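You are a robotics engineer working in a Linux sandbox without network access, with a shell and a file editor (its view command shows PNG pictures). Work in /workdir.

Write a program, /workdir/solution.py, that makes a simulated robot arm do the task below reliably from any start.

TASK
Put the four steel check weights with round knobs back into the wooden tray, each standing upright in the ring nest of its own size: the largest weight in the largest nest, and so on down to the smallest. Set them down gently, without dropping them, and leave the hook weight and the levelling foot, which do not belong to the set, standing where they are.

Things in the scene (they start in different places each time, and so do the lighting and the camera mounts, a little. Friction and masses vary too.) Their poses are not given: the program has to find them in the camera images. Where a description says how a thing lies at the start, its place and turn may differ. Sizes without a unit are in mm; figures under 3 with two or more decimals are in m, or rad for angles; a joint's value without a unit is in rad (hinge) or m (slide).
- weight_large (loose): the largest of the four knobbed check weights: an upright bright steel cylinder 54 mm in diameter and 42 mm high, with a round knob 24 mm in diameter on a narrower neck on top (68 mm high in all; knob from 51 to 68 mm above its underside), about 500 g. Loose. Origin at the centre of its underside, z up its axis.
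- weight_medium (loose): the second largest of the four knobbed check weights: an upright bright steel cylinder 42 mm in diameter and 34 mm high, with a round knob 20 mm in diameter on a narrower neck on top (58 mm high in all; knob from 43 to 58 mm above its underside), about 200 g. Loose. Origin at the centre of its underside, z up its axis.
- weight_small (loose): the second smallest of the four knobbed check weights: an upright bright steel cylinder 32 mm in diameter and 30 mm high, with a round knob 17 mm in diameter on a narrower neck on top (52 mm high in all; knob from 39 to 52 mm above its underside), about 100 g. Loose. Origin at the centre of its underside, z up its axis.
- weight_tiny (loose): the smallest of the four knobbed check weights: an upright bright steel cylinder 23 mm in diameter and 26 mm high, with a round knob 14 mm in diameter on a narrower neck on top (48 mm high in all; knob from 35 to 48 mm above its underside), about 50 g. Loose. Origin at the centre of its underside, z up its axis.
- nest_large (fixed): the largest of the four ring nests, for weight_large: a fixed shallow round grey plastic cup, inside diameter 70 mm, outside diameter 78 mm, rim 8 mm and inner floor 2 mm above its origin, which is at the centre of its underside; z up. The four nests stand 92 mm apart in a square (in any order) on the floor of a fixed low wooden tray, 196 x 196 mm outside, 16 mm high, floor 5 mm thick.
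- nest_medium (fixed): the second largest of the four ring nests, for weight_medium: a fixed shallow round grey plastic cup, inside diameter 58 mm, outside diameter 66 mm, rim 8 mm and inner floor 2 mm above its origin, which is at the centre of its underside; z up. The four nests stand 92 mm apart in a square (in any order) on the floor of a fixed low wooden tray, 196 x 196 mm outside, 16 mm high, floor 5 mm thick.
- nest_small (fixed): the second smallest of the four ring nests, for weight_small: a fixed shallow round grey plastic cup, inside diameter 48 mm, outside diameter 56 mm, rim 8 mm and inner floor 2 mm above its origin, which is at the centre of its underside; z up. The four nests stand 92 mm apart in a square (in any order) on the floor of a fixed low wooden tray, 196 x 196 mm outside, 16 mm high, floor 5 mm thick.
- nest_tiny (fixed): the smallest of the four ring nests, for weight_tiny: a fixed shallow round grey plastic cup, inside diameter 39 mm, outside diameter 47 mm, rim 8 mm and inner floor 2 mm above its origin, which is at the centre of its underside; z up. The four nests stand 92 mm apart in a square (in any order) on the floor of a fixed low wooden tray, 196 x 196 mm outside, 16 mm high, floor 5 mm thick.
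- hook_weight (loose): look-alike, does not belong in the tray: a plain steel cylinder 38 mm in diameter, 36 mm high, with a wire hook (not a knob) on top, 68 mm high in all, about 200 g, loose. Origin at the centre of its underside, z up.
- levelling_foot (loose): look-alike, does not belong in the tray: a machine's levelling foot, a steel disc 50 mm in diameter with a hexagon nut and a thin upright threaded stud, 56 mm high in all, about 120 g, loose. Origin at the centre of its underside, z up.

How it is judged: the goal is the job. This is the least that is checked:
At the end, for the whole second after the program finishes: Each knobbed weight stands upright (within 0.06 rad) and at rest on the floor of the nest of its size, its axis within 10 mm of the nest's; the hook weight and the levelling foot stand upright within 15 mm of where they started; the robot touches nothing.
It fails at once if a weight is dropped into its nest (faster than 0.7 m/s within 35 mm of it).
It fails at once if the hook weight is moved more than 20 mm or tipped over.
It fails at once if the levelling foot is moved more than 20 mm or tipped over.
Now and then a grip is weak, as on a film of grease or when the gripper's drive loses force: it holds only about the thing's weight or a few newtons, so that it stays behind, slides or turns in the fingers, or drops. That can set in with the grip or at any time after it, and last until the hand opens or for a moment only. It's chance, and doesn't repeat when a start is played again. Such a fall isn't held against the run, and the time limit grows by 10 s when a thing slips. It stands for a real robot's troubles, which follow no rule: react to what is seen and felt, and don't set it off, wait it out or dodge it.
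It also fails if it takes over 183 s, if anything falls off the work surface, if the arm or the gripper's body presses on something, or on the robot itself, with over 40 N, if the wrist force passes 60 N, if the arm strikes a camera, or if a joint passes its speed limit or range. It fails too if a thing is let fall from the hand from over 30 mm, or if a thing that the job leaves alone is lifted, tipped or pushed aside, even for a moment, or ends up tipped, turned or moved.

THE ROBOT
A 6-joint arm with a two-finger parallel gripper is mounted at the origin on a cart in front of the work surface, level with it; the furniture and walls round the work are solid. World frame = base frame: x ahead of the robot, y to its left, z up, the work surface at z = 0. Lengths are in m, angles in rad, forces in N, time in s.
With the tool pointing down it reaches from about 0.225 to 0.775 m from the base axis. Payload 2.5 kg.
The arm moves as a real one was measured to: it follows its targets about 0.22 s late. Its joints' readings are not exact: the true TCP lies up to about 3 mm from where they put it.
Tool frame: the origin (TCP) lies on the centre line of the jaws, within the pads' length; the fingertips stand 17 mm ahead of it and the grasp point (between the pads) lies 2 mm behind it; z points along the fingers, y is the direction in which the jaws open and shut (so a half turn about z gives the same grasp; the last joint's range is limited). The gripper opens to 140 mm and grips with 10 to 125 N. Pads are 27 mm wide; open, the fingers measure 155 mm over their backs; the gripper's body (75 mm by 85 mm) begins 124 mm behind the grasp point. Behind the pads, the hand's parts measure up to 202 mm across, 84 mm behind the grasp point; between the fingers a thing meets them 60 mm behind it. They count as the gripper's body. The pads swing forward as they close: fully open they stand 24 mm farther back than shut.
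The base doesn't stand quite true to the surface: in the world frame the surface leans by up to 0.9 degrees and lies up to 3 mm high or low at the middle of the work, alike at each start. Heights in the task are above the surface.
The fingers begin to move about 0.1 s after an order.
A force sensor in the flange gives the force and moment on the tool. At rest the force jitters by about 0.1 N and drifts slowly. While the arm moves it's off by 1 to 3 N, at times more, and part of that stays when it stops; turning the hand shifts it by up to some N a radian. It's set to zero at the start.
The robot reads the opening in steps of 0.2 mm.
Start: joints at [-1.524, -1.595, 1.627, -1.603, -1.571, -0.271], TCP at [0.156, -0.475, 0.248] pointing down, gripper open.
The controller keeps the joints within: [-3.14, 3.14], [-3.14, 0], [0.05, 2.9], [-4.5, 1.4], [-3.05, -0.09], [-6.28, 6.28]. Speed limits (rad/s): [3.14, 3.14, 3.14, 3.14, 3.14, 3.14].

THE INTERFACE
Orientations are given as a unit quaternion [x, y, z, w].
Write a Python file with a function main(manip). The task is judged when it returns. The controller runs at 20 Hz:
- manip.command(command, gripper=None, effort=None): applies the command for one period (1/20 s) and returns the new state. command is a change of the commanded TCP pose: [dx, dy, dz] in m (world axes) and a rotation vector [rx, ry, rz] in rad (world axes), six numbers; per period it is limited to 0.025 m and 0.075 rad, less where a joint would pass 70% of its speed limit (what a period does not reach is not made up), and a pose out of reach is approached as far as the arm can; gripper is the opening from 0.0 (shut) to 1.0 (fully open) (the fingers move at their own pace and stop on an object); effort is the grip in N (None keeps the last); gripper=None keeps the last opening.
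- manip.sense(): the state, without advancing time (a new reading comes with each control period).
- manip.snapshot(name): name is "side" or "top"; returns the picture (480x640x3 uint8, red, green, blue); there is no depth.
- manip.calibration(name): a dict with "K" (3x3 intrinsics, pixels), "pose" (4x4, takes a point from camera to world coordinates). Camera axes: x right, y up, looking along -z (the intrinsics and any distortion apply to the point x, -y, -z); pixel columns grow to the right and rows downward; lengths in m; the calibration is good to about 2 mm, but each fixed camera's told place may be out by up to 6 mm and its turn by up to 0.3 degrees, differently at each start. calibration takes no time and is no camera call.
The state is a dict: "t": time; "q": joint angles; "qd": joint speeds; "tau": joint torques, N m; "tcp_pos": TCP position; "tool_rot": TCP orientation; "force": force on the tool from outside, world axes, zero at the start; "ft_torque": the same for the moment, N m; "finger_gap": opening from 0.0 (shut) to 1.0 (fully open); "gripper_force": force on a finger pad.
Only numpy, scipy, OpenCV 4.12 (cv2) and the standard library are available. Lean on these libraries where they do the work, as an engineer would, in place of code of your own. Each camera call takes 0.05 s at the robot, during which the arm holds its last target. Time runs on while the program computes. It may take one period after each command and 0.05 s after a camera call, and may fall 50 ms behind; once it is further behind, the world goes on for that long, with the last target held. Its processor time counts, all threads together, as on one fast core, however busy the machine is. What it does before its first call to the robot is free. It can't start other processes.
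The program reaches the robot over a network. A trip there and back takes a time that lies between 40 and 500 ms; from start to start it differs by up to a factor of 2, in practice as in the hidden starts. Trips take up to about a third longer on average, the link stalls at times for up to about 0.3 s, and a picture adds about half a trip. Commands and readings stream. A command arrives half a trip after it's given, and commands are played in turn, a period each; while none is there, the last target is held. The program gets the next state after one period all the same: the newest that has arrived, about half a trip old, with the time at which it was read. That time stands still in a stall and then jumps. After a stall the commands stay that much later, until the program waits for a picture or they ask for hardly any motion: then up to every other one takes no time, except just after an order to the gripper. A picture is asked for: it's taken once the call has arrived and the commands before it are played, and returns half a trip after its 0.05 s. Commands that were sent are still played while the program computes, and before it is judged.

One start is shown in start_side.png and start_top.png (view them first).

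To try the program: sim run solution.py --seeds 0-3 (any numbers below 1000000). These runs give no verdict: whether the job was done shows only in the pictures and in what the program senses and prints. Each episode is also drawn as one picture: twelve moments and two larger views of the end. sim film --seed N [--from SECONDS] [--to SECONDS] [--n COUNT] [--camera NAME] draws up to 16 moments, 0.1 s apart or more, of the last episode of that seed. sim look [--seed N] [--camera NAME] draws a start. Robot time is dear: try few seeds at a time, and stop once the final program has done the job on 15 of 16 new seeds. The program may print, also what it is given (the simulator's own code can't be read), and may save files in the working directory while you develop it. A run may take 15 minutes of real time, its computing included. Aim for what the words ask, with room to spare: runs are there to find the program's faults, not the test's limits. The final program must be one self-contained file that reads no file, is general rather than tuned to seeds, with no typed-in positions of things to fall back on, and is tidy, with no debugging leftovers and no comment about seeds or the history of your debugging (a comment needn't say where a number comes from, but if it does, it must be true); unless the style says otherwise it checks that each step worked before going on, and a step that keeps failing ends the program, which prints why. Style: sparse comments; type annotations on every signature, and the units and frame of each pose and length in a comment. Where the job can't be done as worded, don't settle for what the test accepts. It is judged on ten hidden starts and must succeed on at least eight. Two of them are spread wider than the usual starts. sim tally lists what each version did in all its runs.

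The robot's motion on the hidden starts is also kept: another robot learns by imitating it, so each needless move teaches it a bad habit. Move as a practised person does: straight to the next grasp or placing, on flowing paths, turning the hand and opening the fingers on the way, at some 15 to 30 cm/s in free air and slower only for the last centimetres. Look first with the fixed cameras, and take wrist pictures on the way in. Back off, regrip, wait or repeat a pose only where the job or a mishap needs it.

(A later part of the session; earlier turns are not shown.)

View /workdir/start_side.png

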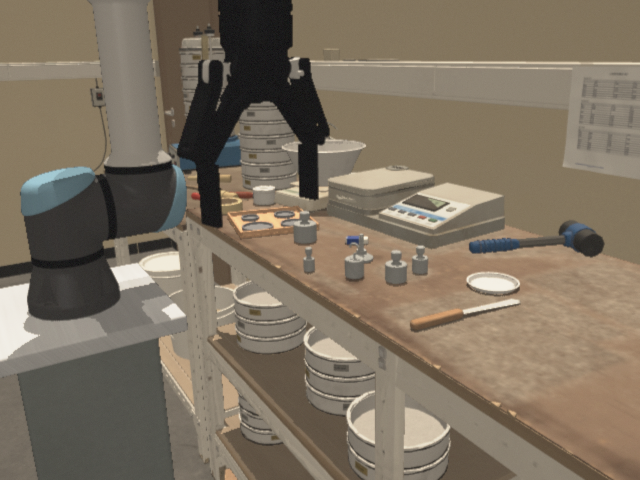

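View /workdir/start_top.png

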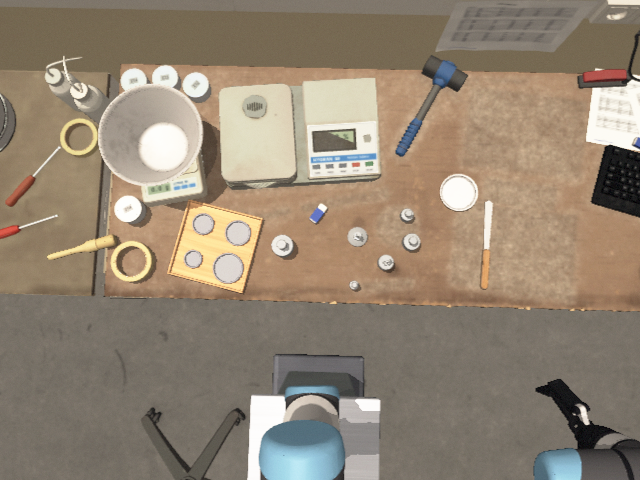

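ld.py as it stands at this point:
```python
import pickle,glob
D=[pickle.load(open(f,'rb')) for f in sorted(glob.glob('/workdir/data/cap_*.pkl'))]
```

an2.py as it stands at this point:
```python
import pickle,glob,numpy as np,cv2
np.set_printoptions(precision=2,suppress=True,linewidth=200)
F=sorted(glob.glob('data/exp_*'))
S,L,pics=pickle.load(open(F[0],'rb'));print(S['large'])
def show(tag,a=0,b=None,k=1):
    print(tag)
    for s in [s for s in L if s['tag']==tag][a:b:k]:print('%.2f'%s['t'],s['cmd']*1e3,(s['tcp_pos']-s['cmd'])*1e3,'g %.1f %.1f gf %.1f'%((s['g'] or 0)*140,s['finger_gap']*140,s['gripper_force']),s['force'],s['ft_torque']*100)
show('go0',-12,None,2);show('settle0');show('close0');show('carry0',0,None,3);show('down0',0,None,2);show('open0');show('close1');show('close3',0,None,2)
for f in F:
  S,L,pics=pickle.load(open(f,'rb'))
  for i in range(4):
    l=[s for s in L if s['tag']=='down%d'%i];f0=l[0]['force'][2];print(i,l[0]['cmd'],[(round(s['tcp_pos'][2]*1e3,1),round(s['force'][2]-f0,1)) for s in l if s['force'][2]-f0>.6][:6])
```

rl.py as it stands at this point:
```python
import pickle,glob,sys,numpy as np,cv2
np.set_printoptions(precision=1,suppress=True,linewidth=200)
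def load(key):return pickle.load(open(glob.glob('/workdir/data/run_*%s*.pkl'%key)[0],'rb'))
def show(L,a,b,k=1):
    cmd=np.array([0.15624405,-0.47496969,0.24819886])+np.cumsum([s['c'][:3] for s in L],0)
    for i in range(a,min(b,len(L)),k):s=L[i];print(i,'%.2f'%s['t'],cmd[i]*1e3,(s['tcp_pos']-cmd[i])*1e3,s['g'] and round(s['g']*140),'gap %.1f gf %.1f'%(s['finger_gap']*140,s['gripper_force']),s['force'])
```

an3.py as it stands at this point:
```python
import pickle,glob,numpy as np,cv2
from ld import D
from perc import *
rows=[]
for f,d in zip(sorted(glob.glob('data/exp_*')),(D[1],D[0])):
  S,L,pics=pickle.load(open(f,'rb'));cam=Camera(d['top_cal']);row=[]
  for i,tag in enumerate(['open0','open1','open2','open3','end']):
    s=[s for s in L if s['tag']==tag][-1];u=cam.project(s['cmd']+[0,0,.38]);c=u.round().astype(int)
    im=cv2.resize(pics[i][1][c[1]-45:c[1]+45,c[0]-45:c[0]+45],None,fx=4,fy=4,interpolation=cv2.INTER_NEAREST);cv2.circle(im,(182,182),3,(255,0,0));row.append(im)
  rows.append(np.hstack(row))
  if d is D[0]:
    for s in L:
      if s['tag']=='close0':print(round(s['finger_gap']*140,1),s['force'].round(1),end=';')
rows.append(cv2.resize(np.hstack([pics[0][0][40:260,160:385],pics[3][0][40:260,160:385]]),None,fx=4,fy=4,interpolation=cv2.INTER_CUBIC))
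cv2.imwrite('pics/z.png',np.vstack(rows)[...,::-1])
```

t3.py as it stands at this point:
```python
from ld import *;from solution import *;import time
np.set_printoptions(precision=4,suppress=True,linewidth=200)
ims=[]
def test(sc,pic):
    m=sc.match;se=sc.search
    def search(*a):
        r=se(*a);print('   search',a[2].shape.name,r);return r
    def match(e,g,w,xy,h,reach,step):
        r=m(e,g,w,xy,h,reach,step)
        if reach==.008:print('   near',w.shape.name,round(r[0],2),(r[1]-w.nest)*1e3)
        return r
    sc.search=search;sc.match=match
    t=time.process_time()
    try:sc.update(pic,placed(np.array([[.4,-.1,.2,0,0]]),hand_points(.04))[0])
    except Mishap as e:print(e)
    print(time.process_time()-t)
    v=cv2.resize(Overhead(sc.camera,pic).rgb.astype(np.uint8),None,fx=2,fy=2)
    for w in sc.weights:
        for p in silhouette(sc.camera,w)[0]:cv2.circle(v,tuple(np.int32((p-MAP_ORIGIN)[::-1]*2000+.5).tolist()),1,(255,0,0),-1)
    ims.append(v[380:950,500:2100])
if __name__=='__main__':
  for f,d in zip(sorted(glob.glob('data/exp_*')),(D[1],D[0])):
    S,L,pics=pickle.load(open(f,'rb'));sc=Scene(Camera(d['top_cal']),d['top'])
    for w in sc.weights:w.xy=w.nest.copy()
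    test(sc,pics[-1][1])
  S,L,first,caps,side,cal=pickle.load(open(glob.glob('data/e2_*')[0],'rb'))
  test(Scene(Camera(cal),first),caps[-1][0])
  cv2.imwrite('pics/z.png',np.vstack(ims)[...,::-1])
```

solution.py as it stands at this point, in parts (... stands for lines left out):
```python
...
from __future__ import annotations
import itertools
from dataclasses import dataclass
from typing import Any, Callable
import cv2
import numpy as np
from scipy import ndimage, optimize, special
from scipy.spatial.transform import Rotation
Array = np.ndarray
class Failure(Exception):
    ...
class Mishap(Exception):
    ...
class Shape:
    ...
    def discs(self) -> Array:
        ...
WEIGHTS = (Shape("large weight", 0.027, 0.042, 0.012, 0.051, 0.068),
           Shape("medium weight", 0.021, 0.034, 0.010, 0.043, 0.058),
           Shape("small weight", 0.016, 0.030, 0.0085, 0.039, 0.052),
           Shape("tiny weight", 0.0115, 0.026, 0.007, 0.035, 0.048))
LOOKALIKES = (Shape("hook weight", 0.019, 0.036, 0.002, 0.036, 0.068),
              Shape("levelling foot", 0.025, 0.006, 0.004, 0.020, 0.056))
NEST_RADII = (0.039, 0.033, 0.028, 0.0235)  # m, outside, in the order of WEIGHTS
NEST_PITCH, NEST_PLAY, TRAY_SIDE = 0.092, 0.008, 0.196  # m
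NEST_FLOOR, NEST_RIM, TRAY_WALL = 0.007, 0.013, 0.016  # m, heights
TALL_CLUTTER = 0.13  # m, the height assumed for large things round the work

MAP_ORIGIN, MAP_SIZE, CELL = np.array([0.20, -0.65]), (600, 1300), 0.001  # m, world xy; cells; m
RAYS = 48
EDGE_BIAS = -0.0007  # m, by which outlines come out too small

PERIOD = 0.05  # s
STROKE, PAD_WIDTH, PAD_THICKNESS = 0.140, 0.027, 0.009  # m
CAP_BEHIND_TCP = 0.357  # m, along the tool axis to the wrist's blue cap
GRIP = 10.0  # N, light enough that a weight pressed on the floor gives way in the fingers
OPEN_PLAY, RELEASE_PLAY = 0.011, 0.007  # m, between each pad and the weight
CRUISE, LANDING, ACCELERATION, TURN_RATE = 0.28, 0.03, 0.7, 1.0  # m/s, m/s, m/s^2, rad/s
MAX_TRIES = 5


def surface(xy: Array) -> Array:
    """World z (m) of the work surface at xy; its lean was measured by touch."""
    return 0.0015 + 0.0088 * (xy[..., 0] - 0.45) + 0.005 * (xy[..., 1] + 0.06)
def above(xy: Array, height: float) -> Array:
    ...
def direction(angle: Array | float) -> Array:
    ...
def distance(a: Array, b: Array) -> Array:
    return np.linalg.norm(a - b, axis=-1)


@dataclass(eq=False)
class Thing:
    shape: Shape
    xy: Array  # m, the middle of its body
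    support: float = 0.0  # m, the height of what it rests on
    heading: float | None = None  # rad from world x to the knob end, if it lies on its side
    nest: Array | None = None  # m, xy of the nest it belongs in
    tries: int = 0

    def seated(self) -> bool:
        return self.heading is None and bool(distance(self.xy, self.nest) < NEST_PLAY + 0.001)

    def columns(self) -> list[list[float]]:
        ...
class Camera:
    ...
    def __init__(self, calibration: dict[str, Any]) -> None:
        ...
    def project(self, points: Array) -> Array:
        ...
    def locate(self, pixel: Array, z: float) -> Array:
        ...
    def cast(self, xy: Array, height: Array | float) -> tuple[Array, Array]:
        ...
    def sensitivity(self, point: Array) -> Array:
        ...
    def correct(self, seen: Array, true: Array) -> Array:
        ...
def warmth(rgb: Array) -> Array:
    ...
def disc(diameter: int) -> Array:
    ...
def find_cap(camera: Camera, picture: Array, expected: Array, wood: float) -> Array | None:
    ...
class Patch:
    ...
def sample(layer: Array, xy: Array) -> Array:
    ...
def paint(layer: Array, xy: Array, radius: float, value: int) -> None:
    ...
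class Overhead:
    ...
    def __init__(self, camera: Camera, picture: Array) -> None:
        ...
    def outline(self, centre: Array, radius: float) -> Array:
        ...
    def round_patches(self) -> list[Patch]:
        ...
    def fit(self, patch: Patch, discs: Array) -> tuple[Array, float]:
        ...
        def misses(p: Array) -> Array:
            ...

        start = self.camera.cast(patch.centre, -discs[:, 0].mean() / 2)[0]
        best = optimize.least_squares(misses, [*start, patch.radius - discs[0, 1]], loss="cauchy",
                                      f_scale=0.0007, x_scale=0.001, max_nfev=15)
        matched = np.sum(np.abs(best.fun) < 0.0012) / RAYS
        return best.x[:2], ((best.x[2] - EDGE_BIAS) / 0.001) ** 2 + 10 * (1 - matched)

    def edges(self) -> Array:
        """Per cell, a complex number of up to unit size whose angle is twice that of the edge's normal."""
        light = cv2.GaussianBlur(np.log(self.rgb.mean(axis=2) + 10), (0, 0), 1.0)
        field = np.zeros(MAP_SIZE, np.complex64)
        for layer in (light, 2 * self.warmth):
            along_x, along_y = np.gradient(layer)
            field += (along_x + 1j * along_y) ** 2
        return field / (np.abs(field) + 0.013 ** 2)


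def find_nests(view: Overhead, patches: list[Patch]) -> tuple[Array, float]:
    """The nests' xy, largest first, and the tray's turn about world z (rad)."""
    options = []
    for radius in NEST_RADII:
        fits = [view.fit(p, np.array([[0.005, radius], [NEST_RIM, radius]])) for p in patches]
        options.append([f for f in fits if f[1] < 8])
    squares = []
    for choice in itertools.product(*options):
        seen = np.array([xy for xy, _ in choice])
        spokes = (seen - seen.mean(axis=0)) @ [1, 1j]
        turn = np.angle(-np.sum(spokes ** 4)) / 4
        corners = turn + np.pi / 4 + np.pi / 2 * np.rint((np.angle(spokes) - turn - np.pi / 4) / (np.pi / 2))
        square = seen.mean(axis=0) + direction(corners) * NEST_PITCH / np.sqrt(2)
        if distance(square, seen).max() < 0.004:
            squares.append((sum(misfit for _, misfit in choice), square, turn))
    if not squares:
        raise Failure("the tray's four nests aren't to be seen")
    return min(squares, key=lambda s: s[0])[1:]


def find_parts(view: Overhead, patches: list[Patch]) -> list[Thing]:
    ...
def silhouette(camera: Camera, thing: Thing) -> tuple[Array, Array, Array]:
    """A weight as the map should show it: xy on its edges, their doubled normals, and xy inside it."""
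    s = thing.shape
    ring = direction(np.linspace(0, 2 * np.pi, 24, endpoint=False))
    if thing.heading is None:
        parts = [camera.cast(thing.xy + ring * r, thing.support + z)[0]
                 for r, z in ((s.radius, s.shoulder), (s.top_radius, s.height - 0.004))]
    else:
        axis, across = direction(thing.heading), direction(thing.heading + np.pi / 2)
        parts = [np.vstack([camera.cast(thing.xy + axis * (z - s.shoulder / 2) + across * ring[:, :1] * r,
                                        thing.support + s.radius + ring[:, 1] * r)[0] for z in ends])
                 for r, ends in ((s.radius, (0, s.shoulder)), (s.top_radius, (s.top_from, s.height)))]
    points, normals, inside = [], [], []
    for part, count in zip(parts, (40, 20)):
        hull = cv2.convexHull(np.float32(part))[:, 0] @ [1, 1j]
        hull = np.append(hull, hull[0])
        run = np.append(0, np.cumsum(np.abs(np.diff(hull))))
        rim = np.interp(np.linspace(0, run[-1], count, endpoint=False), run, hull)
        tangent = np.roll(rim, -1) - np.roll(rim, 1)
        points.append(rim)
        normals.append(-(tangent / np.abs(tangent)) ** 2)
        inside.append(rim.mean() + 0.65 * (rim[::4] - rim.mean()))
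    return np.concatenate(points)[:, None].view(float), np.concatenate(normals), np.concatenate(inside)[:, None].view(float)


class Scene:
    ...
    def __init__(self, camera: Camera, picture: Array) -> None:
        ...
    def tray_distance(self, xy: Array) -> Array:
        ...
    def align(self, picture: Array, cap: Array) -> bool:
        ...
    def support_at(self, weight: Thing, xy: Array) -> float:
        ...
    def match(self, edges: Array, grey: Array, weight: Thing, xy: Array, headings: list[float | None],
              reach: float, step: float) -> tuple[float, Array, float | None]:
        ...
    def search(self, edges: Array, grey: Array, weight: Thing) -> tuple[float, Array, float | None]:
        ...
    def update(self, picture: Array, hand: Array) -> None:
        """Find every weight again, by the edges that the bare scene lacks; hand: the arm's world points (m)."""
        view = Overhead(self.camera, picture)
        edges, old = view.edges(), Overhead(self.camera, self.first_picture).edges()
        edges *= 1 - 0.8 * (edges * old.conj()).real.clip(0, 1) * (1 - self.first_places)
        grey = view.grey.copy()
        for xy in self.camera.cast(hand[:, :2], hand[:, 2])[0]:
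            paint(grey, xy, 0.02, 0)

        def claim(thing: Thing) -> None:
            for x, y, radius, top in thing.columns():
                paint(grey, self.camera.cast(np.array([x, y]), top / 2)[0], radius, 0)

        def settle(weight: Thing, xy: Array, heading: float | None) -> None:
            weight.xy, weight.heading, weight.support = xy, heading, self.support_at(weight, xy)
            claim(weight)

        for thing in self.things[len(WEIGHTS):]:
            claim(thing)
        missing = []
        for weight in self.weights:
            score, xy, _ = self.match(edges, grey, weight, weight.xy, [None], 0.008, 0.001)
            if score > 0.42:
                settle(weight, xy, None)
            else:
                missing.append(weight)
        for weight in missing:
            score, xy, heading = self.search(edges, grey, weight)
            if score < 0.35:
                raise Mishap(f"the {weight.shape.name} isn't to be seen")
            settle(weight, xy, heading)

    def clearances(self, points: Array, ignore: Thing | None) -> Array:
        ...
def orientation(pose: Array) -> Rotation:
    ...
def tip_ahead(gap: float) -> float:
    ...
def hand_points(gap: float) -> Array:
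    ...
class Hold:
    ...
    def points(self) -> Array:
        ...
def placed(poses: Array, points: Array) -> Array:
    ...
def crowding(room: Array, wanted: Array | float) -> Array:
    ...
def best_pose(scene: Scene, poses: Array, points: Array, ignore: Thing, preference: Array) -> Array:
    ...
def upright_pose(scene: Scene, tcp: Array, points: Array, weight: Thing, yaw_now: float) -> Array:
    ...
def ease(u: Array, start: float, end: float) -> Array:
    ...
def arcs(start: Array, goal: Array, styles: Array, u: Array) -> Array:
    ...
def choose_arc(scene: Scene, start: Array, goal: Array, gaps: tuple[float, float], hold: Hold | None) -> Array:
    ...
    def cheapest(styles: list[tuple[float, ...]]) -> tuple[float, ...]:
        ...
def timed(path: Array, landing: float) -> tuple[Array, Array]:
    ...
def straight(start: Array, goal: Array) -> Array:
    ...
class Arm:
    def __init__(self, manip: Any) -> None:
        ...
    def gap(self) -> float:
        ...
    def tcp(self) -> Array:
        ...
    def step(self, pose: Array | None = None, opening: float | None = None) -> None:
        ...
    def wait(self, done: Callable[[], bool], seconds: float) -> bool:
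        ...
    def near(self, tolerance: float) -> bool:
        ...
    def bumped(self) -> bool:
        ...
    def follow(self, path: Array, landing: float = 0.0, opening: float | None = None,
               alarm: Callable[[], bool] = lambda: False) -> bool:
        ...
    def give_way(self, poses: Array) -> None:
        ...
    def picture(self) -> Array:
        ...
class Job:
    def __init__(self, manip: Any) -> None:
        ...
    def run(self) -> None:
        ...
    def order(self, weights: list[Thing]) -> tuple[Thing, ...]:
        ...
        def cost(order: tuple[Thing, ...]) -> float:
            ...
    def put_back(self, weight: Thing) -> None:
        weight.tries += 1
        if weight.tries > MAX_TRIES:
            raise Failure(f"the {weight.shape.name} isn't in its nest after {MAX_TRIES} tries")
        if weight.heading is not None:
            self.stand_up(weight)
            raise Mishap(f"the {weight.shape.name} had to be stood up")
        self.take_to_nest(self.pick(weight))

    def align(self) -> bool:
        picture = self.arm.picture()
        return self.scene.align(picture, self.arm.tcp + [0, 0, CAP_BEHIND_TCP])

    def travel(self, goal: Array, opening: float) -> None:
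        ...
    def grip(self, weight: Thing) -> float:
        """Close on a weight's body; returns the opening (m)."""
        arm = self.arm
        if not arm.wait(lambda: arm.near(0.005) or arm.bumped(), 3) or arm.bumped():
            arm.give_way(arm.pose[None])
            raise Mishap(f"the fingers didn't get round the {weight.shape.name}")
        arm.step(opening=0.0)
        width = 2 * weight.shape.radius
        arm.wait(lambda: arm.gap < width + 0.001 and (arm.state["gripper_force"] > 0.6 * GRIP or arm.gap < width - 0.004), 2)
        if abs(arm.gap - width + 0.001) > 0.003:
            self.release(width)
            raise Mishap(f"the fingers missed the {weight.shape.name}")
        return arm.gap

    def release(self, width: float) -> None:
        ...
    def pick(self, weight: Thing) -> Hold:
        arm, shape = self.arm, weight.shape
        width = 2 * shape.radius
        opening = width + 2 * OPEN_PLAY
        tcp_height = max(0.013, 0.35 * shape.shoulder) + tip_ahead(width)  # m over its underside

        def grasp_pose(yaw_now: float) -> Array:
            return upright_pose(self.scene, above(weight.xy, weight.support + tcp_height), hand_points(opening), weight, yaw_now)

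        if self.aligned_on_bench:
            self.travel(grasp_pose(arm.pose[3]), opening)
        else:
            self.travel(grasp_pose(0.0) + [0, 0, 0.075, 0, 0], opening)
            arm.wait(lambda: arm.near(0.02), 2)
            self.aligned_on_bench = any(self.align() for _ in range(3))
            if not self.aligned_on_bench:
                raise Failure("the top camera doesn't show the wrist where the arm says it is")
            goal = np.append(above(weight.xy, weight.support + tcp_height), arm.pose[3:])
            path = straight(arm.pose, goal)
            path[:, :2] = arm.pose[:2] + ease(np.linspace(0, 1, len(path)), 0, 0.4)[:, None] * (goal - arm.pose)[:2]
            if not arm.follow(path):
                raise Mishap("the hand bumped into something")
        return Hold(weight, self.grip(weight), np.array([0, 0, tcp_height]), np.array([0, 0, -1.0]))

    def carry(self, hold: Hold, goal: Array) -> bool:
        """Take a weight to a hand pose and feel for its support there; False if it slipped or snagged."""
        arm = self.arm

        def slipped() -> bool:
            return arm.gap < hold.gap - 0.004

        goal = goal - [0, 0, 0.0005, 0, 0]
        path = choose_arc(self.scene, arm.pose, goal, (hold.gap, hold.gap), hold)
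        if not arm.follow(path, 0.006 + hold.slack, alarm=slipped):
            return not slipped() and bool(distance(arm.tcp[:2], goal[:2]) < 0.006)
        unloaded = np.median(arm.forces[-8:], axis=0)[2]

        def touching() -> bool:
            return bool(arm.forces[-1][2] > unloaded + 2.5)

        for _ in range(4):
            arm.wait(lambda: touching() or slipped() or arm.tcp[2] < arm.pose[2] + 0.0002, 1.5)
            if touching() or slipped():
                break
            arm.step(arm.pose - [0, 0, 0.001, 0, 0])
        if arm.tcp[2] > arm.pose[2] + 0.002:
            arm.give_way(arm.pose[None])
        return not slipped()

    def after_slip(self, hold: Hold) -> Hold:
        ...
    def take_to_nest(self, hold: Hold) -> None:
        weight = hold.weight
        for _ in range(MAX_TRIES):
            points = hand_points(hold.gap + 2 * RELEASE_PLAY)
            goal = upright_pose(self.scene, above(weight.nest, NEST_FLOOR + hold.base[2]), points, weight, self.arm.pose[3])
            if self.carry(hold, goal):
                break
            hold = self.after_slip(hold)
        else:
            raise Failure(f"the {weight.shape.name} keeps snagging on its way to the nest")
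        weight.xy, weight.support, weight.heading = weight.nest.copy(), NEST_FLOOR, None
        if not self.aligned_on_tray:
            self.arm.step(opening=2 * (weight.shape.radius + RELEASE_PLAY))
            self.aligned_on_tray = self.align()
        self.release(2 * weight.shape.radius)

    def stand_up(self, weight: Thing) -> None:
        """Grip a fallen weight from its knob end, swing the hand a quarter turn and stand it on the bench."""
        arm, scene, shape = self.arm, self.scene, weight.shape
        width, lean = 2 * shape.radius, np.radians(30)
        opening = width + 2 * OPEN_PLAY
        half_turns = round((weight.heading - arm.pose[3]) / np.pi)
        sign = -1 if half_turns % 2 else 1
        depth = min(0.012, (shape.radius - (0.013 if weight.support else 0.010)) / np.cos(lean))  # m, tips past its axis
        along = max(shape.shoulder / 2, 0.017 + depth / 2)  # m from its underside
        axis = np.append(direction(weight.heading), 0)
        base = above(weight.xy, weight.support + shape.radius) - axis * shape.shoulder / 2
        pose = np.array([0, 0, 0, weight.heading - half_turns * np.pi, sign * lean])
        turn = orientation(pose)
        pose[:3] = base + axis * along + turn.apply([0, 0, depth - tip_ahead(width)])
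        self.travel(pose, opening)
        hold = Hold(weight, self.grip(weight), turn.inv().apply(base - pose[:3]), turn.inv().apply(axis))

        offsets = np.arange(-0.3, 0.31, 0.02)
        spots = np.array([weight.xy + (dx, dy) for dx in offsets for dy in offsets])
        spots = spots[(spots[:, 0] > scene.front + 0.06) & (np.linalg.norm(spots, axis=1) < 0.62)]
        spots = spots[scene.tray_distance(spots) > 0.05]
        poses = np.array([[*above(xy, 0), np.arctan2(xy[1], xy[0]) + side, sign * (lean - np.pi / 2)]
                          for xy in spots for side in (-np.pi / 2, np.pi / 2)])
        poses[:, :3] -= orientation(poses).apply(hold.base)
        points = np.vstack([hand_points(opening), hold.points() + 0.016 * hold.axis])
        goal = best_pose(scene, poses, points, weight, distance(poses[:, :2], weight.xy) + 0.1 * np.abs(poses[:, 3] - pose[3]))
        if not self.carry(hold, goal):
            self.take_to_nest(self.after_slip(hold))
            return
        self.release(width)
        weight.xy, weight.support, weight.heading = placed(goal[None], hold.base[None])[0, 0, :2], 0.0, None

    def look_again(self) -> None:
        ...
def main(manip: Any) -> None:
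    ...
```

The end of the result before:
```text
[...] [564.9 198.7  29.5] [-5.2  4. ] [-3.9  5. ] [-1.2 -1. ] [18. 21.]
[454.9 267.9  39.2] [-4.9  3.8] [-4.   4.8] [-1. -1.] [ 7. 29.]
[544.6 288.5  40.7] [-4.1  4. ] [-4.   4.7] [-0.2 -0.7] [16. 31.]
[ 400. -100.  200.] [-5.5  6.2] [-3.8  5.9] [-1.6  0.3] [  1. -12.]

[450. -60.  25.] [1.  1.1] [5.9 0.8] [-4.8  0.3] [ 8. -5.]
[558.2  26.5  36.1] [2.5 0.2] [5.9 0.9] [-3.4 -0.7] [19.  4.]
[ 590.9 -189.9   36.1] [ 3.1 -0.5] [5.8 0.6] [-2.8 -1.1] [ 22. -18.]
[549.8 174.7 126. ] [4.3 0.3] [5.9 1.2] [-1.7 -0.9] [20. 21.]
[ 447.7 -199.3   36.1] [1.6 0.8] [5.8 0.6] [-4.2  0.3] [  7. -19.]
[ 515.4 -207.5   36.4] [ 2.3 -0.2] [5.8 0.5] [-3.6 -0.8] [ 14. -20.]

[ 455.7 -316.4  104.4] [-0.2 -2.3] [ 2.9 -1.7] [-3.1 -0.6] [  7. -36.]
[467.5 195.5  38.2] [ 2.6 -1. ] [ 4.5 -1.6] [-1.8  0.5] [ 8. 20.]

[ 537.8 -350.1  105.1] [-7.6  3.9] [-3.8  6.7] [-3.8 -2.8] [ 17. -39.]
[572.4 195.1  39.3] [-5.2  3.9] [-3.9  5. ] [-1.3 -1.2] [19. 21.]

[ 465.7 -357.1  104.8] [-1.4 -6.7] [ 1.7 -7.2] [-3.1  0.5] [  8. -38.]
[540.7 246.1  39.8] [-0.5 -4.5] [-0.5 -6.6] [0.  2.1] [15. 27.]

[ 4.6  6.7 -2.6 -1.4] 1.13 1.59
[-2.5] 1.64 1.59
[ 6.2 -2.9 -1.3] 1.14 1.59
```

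```bash
cd /workdir; python3 - <<'E'
s=open('solution.py').read()
a=s.index("    def edges(self)");b=s.index("def find_nests")
s=s[:a]+'''    def edges(self) -> Array:
        """Per cell, a complex number of up to unit size that points to more blue: from anything here to steel."""
        along_x, along_y = np.gradient(cv2.GaussianBlur(self.rgb[..., 2], (0, 0), 0.8))
        field = along_x + 1j * along_y
        return field / np.sqrt(np.abs(field) ** 2 + 4.0 ** 2)


'''+s[b:]
s=s.replace("normals.append(-(tangent / np.abs(tangent)) ** 2)","normals.append(1j * tangent / np.abs(tangent))").replace("their doubled normals","their inward normals (complex)")
s=s.replace("zip(parts, (40, 20))","zip(parts, (40, 16))")
s=s.replace("CAP_BEHIND_TCP = 0.357  # m, along the tool axis to the wrist's blue cap","CAP = np.array([-0.002, -0.001, 0.363])  # m, from the TCP up to the wrist's blue cap: outward, leftward, up")
s=s.replace("return self.scene.align(picture, self.arm.tcp + [0, 0, CAP_BEHIND_TCP])","return self.scene.align(picture, self.arm.tcp + Rotation.from_euler(\"z\", self.arm.state[\"q\"][0]).apply(CAP))")
open('solution.py','w').write(s)
E
cat > t4.py <<'E'
from ld import *;from solution import *;import time,sys
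np.set_printoptions(precision=1,suppress=True,linewidth=200)
cases=[]
for f,d in zip(sorted(glob.glob('data/exp_*')),(D[1],D[0])):
    S,L,pics=pickle.load(open(f,'rb'));cases.append((d['top_cal'],d['top'],pics[-1][1]))
for f in sorted(glob.glob('data/run_*')):
    L,pics,ev,cal=pickle.load(open(f,'rb'));cases.append((cal,pics[0][0],pics[-1][0]))
S,L,first,caps,side,cal=pickle.load(open(glob.glob('data/e2_*')[0],'rb'));cases.append((cal,first,caps[-1][0]))
ims=[]
for cal,first,pic in cases[-int(sys.argv[1]):]:
    sc=Scene(Camera(cal),first);view=Overhead(sc.camera,pic)
    e,old=view.edges(),Overhead(sc.camera,first).edges();e*=1-.8*(e*old.conj()).real.clip(0,1)*(1-sc.first_places)
    v=cv2.resize(view.rgb.astype(np.uint8),None,fx=2,fy=2);o=[]
    for w in sc.weights:
        s,xy,_=sc.match(e,view.grey,w,w.nest,[None],.008,.001)
        ly=sc.match(e,view.grey,w,w.nest,list(np.linspace(0,6.28,24)),.02,.002)[0]
        em=sc.match(old*(1-.8*np.abs(old)**2),view.grey,w,w.nest,[None],.008,.001)[0]
        o.append('%.2f %s ly %.2f em %.2f'%(s,(xy-w.nest)*1e3,ly,em))
        for p in silhouette(sc.camera,Thing(w.shape,xy,.007))[0][::2]:cv2.circle(v,tuple(np.int32((p-MAP_ORIGIN)[::-1]*2000+.5).tolist()),1,(255,0,0),-1)
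    print(' | '.join(o));c=np.int32((sc.tray-MAP_ORIGIN)*2000);ims.append(v[c[0]-220:c[0]+220,c[1]-220:c[1]+220])
for w in sc.weights:print(w.shape.name,sc.search(e,view.grey,w))
ims+=[ims[0]*0]*(-len(ims)%4)
cv2.imwrite('pics/z.png',np.vstack([np.hstack(ims[i:i+4]) for i in range(0,len(ims),4)])[...,::-1])
E
python3 t4.py 6; python3 -c "
from rl import *
L,pics,ev,cal=load('276932368916');print([(s['q'][0].round(2),np.arctan2(*s['tcp_pos'][1::-1]).round(2)) for p,s in pics])"
```

View /workdir/pics/z.png

```text
0.66 [ 5. -1.] ly 0.34 em 0.12 | 0.58 [ 6. -2.] ly 0.39 em 0.12 | 0.61 [3. 0.] ly 0.41 em 0.14 | 0.55 [ 3. -1.] ly 0.11 em 0.15
0.61 [2. 7.] ly 0.31 em 0.12 | 0.62 [3. 6.] ly 0.33 em 0.13 | 0.66 [3. 6.] ly 0.21 em 0.15 | 0.65 [2. 6.] ly 0.10 em 0.18
0.61 [ 3. -2.] ly 0.31 em 0.12 | 0.58 [4. 0.] ly 0.26 em 0.12 | 0.56 [2. 0.] ly 0.41 em 0.14 | 0.56 [ 2. -1.] ly 0.09 em 0.15
0.59 [-2. -1.] ly 0.25 em 0.12 | 0.58 [1. 1.] ly 0.27 em 0.13 | 0.59 [1. 1.] ly 0.22 em 0.15 | 0.59 [-1.  0.] ly 0.16 em 0.18
0.46 [-6. -3.] ly 0.25 em 0.13 | 0.39 [ 2. -1.] ly 0.22 em 0.14 | 0.42 [ 2. -1.] ly 0.25 em 0.16 | 0.24 [-4.  5.] ly 0.13 em 0.16
0.13 [ 2. -4.] ly 0.16 em 0.11 | 0.13 [ 2. -4.] ly 0.12 em 0.11 | 0.13 [-7.  1.] ly 0.13 em 0.13 | 0.19 [5. 1.] ly 0.21 em 0.14
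large weight (0.7118027870269222, array([0.5, 0.1]), None)
medium weight (0.6511662067056881, array([ 0.5, -0.3]), None)
small weight (0.7638854655530503, array([ 0.5, -0.2]), None)
tiny weight (0.7203224206299207, array([ 0.5, -0.1]), None)
[(np.float64(-1.52), np.float64(-1.25)), (np.float64(-0.88), np.float64(-0.65)), (np.float64(0.2), np.float64(0.43)), (np.float64(0.29), np.float64(0.62))]
```

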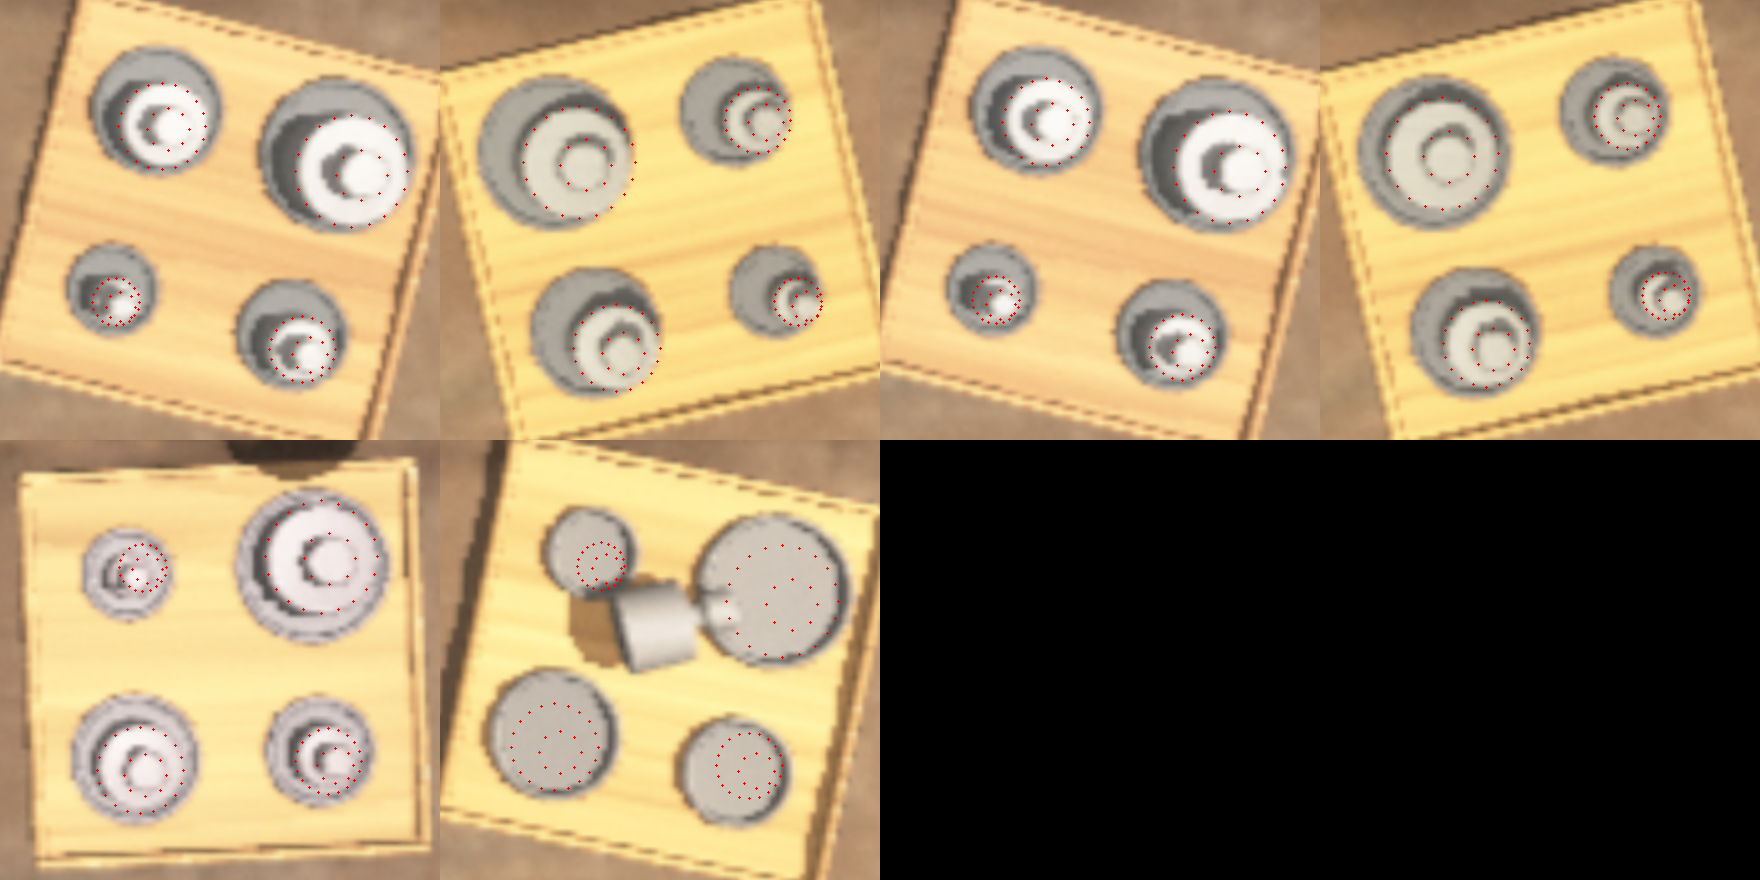

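```bash
cd /workdir; python3 - <<'E'
s=open('solution.py').read()
def rep(a,b):
    global s
    assert s.count(a)==1,(s.count(a),a);s=s.replace(a,b)
rep("""        along_x, along_y = np.gradient(cv2.GaussianBlur(self.rgb[..., 2], (0, 0), 0.8))
""","""        blue = -np.log(1.08 - self.rgb[..., 2] / 255)  # spreads the highlights out again
        along_x, along_y = np.gradient(cv2.GaussianBlur(blue, (0, 0), 0.8))
""")
rep("+ 4.0 ** 2)","+ 0.035 ** 2)")
rep("edges *= 1 - 0.8 * (edges * old.conj()).real.clip(0, 1) * (1 - self.first_places)","edges *= 1 - (edges * old.conj()).real.clip(0, 1) * (1 - self.first_places)")
rep("""    tries: int = 0

    def seated(self) -> bool:
        return self.heading is None and bool(distance(self.xy, self.nest) < NEST_PLAY + 0.001)
""","""    felt_floor: bool = False  # it was set down, and met the floor of its nest at the right height
    tries: int = 0

    def seated(self) -> bool:
        leeway = NEST_PLAY * (1.5 if self.felt_floor else 0.6)
        return self.heading is None and bool(distance(self.xy, self.nest) < leeway)
""")
rep("""            score, xy, _ = self.match(edges, grey, weight, weight.xy, [None], 0.008, 0.001)
            if score > 0.42:
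                settle(weight, xy, None)
            else:
                missing.append(weight)
""","""            score, xy, _ = self.match(edges, grey, weight, weight.xy, [None], 0.008, 0.001)
            if score > (0.17 if weight.felt_floor else 0.55):
                settle(weight, xy, None)
            else:
                weight.felt_floor = False
                missing.append(weight)
""")
rep("if score < 0.35:","if score < 0.22:")
rep("GRIP = 10.0  # N, light enough that a weight pressed on the floor gives way in the fingers\n","GRIP = 10.0  # N, light, so that a weight pressed on the floor gives way in the fingers\nOVERLAP = 0.015  # m of a body between the pads, and so the most it can slide without a change of opening\n")
rep("CRUISE, LANDING, ACCELERATION, TURN_RATE = 0.28, 0.03, 0.7, 1.0  # m/s, m/s, m/s^2, rad/s","CRUISE, LANDING, FEELING = 0.28, 0.03, 0.006  # m/s\nACCELERATION, TURN_RATE = 0.7, 1.0  # m/s^2, rad/s")
rep("max(0.013, 0.35 * shape.shoulder)","max(0.013, shape.shoulder - OVERLAP)")
rep("arm.near(0.005) or arm.bumped()","arm.near(0.012) or arm.bumped()")
rep("""    def push(self)""" if 0 else """        arm = self.arm
        for shift in""","""        arm = self.arm
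        for shift in""")
a=s.index("    def carry(self");b=s.index("    def stand_up(self")
s=s[:a]+'''    def carry(self, hold: Hold, goal: Array) -> None:
        """Take a weight to a hand pose and lower it until it's felt to stand; hold follows any slide."""
        arm = self.arm
        goal_turn = orientation(goal)
        base = goal[:3] + goal_turn.apply(hold.base)
        hardest = 0.0

        def sliding() -> bool:
            nonlocal hardest
            hardest = max(hardest, arm.state["gripper_force"])
            if hold.slack:
                return arm.gap < hold.gap - 0.003
            return arm.gap < hold.gap - 0.0005 or arm.state["gripper_force"] < hardest - 1.8

        for _ in range(MAX_TRIES):
            goal = np.append(base - goal_turn.apply(hold.base) - [0, 0, 0.0005], goal[3:])
            over = goal + [0, 0, hold.slack, 0, 0]
            path = choose_arc(self.scene, arm.pose, over, (hold.gap, hold.gap), hold)
            if arm.follow(path, 0.006, alarm=sliding):
                if self.feel_down(goal, sliding):
                    return
            elif not sliding() and distance(arm.tcp[:2], goal[:2]) < 0.005:
                return
            self.reassess(hold)
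        raise Failure(f"the {hold.weight.shape.name} keeps snagging on its way")

    def feel_down(self, goal: Array, alarm: Callable[[], bool]) -> bool:
        """Sink to a hand pose, and a little beyond if need be, until the load is borne; False on alarm."""
        arm = self.arm
        unloaded = np.median(arm.forces[-8:], axis=0)[2]

        def stop() -> bool:
            return bool(arm.forces[-1][2] > unloaded + 2.5 or alarm())

        while arm.pose[2] > goal[2] + 1e-4 and not stop():
            arm.step(arm.pose - [0, 0, FEELING * PERIOD, 0, 0])
        for _ in range(4):
            arm.wait(lambda: stop() or arm.tcp[2] < arm.pose[2] + 0.0002, 1.5)
            if stop():
                break
            arm.step(arm.pose - [0, 0, 0.001, 0, 0])
        if arm.forces[-1][2] > unloaded + 2.5 and arm.tcp[2] > goal[2] + 0.004:
            arm.give_way(arm.pose[None])
        return not alarm()

    def reassess(self, hold: Hold) -> None:
        """Work out from the opening how a weight hangs after it slid or snagged."""
        arm, shape = self.arm, hold.weight.shape
        for _ in range(6):
            arm.step()
        if arm.gap < 2 * shape.top_radius - 0.005:
            raise Mishap(f"the {shape.name} slipped out")
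        print(f"the {shape.name} slid in the fingers")
        tip = tip_ahead(arm.gap)
        if arm.gap > 2 * shape.radius - 0.004:
            hold.slack = OVERLAP + 0.002
        else:
            hold.base, hold.axis = np.array([0, 0, tip + shape.shoulder + 0.003]), np.array([0, 0, -1.0])
            hold.slack = shape.height - shape.shoulder
        hold.gap = arm.gap

    def take_to_nest(self, hold: Hold) -> None:
        arm, weight = self.arm, hold.weight
        width = 2 * weight.shape.radius
        points = hand_points(width + 2 * RELEASE_PLAY)
        goal = upright_pose(self.scene, above(weight.nest, NEST_FLOOR + hold.base[2]), points, weight, arm.pose[3])
        self.carry(hold, goal)
        weight.felt_floor = bool(not hold.slack and abs(arm.tcp[2] - goal[2]) < 0.003)
        weight.xy, weight.support, weight.heading = weight.nest.copy(), NEST_FLOOR, None
        if weight.felt_floor and not self.aligned_on_tray:
            arm.step(opening=width + 2 * RELEASE_PLAY)
            self.aligned_on_tray = self.align()
        self.release(width)

'''+s[b:]
rep("""        if not self.carry(hold, goal):
            self.take_to_nest(self.after_slip(hold))
            return
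        self.release(width)
""","""        self.carry(hold, goal)
        self.release(width)
""")
rep("""        weight.tries += 1
""","""        weight.tries += 1
        weight.felt_floor = False
""")
open('solution.py','w').write(s)
E
sed -i 's/e\*=1-.8\*/e*=1-/; s/old\*(1-.8\*np/old*(1-np/; /^for w in sc.weights:print/d' t4.py; python3 t4.py 6;  sed -i 's/\[\[.4,-.1,.2,0,0\]\]/[[.33,0,.14,0,0]]/' t3.py; python3 t3.py | tail -9
```

```text
0.64 [ 5. -2.] ly 0.32 em 0.10 | 0.56 [ 6. -2.] ly 0.38 em 0.09 | 0.58 [3. 1.] ly 0.37 em 0.10 | 0.49 [ 3. -1.] ly 0.09 em 0.13
0.59 [2. 7.] ly 0.29 em 0.11 | 0.59 [3. 6.] ly 0.30 em 0.11 | 0.64 [3. 6.] ly 0.20 em 0.13 | 0.63 [2. 6.] ly 0.09 em 0.15
0.60 [ 3. -2.] ly 0.30 em 0.10 | 0.54 [4. 0.] ly 0.25 em 0.09 | 0.51 [1. 1.] ly 0.38 em 0.10 | 0.50 [ 2. -1.] ly 0.08 em 0.13
0.56 [-2. -1.] ly 0.23 em 0.11 | 0.55 [1. 2.] ly 0.25 em 0.11 | 0.57 [1. 1.] ly 0.21 em 0.13 | 0.56 [-1.  0.] ly 0.15 em 0.15
0.42 [-6. -3.] ly 0.22 em 0.11 | 0.36 [3. 1.] ly 0.22 em 0.11 | 0.34 [ 2. -1.] ly 0.20 em 0.12 | 0.18 [-4.  5.] ly 0.08 em 0.12
0.10 [-1. -8.] ly 0.14 em 0.08 | 0.10 [-1. -5.] ly 0.09 em 0.09 | 0.10 [ 2. -8.] ly 0.11 em 0.10 | 0.13 [ 6. -3.] ly 0.18 em 0.11
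   near large weight -0.78 [  74.8587 -233.7961]
   near medium weight -0.91 [  46.1845 -355.9435]
   near small weight -0.89 [-126.4049 -451.7151]
   near tiny weight -0.91 [  60.9348 -379.4379]
   search large weight (0.706371378220454, array([0.541, 0.063]), None)
   search medium weight (0.4647186511842901, array([0.496, 0.207]), None)
   search small weight (0.7345213801585587, array([ 0.451, -0.168]), None)
   search tiny weight (0.8390527894216877, array([ 0.521, -0.124]), np.float64(1.5207963267948965))
1.064737741
```

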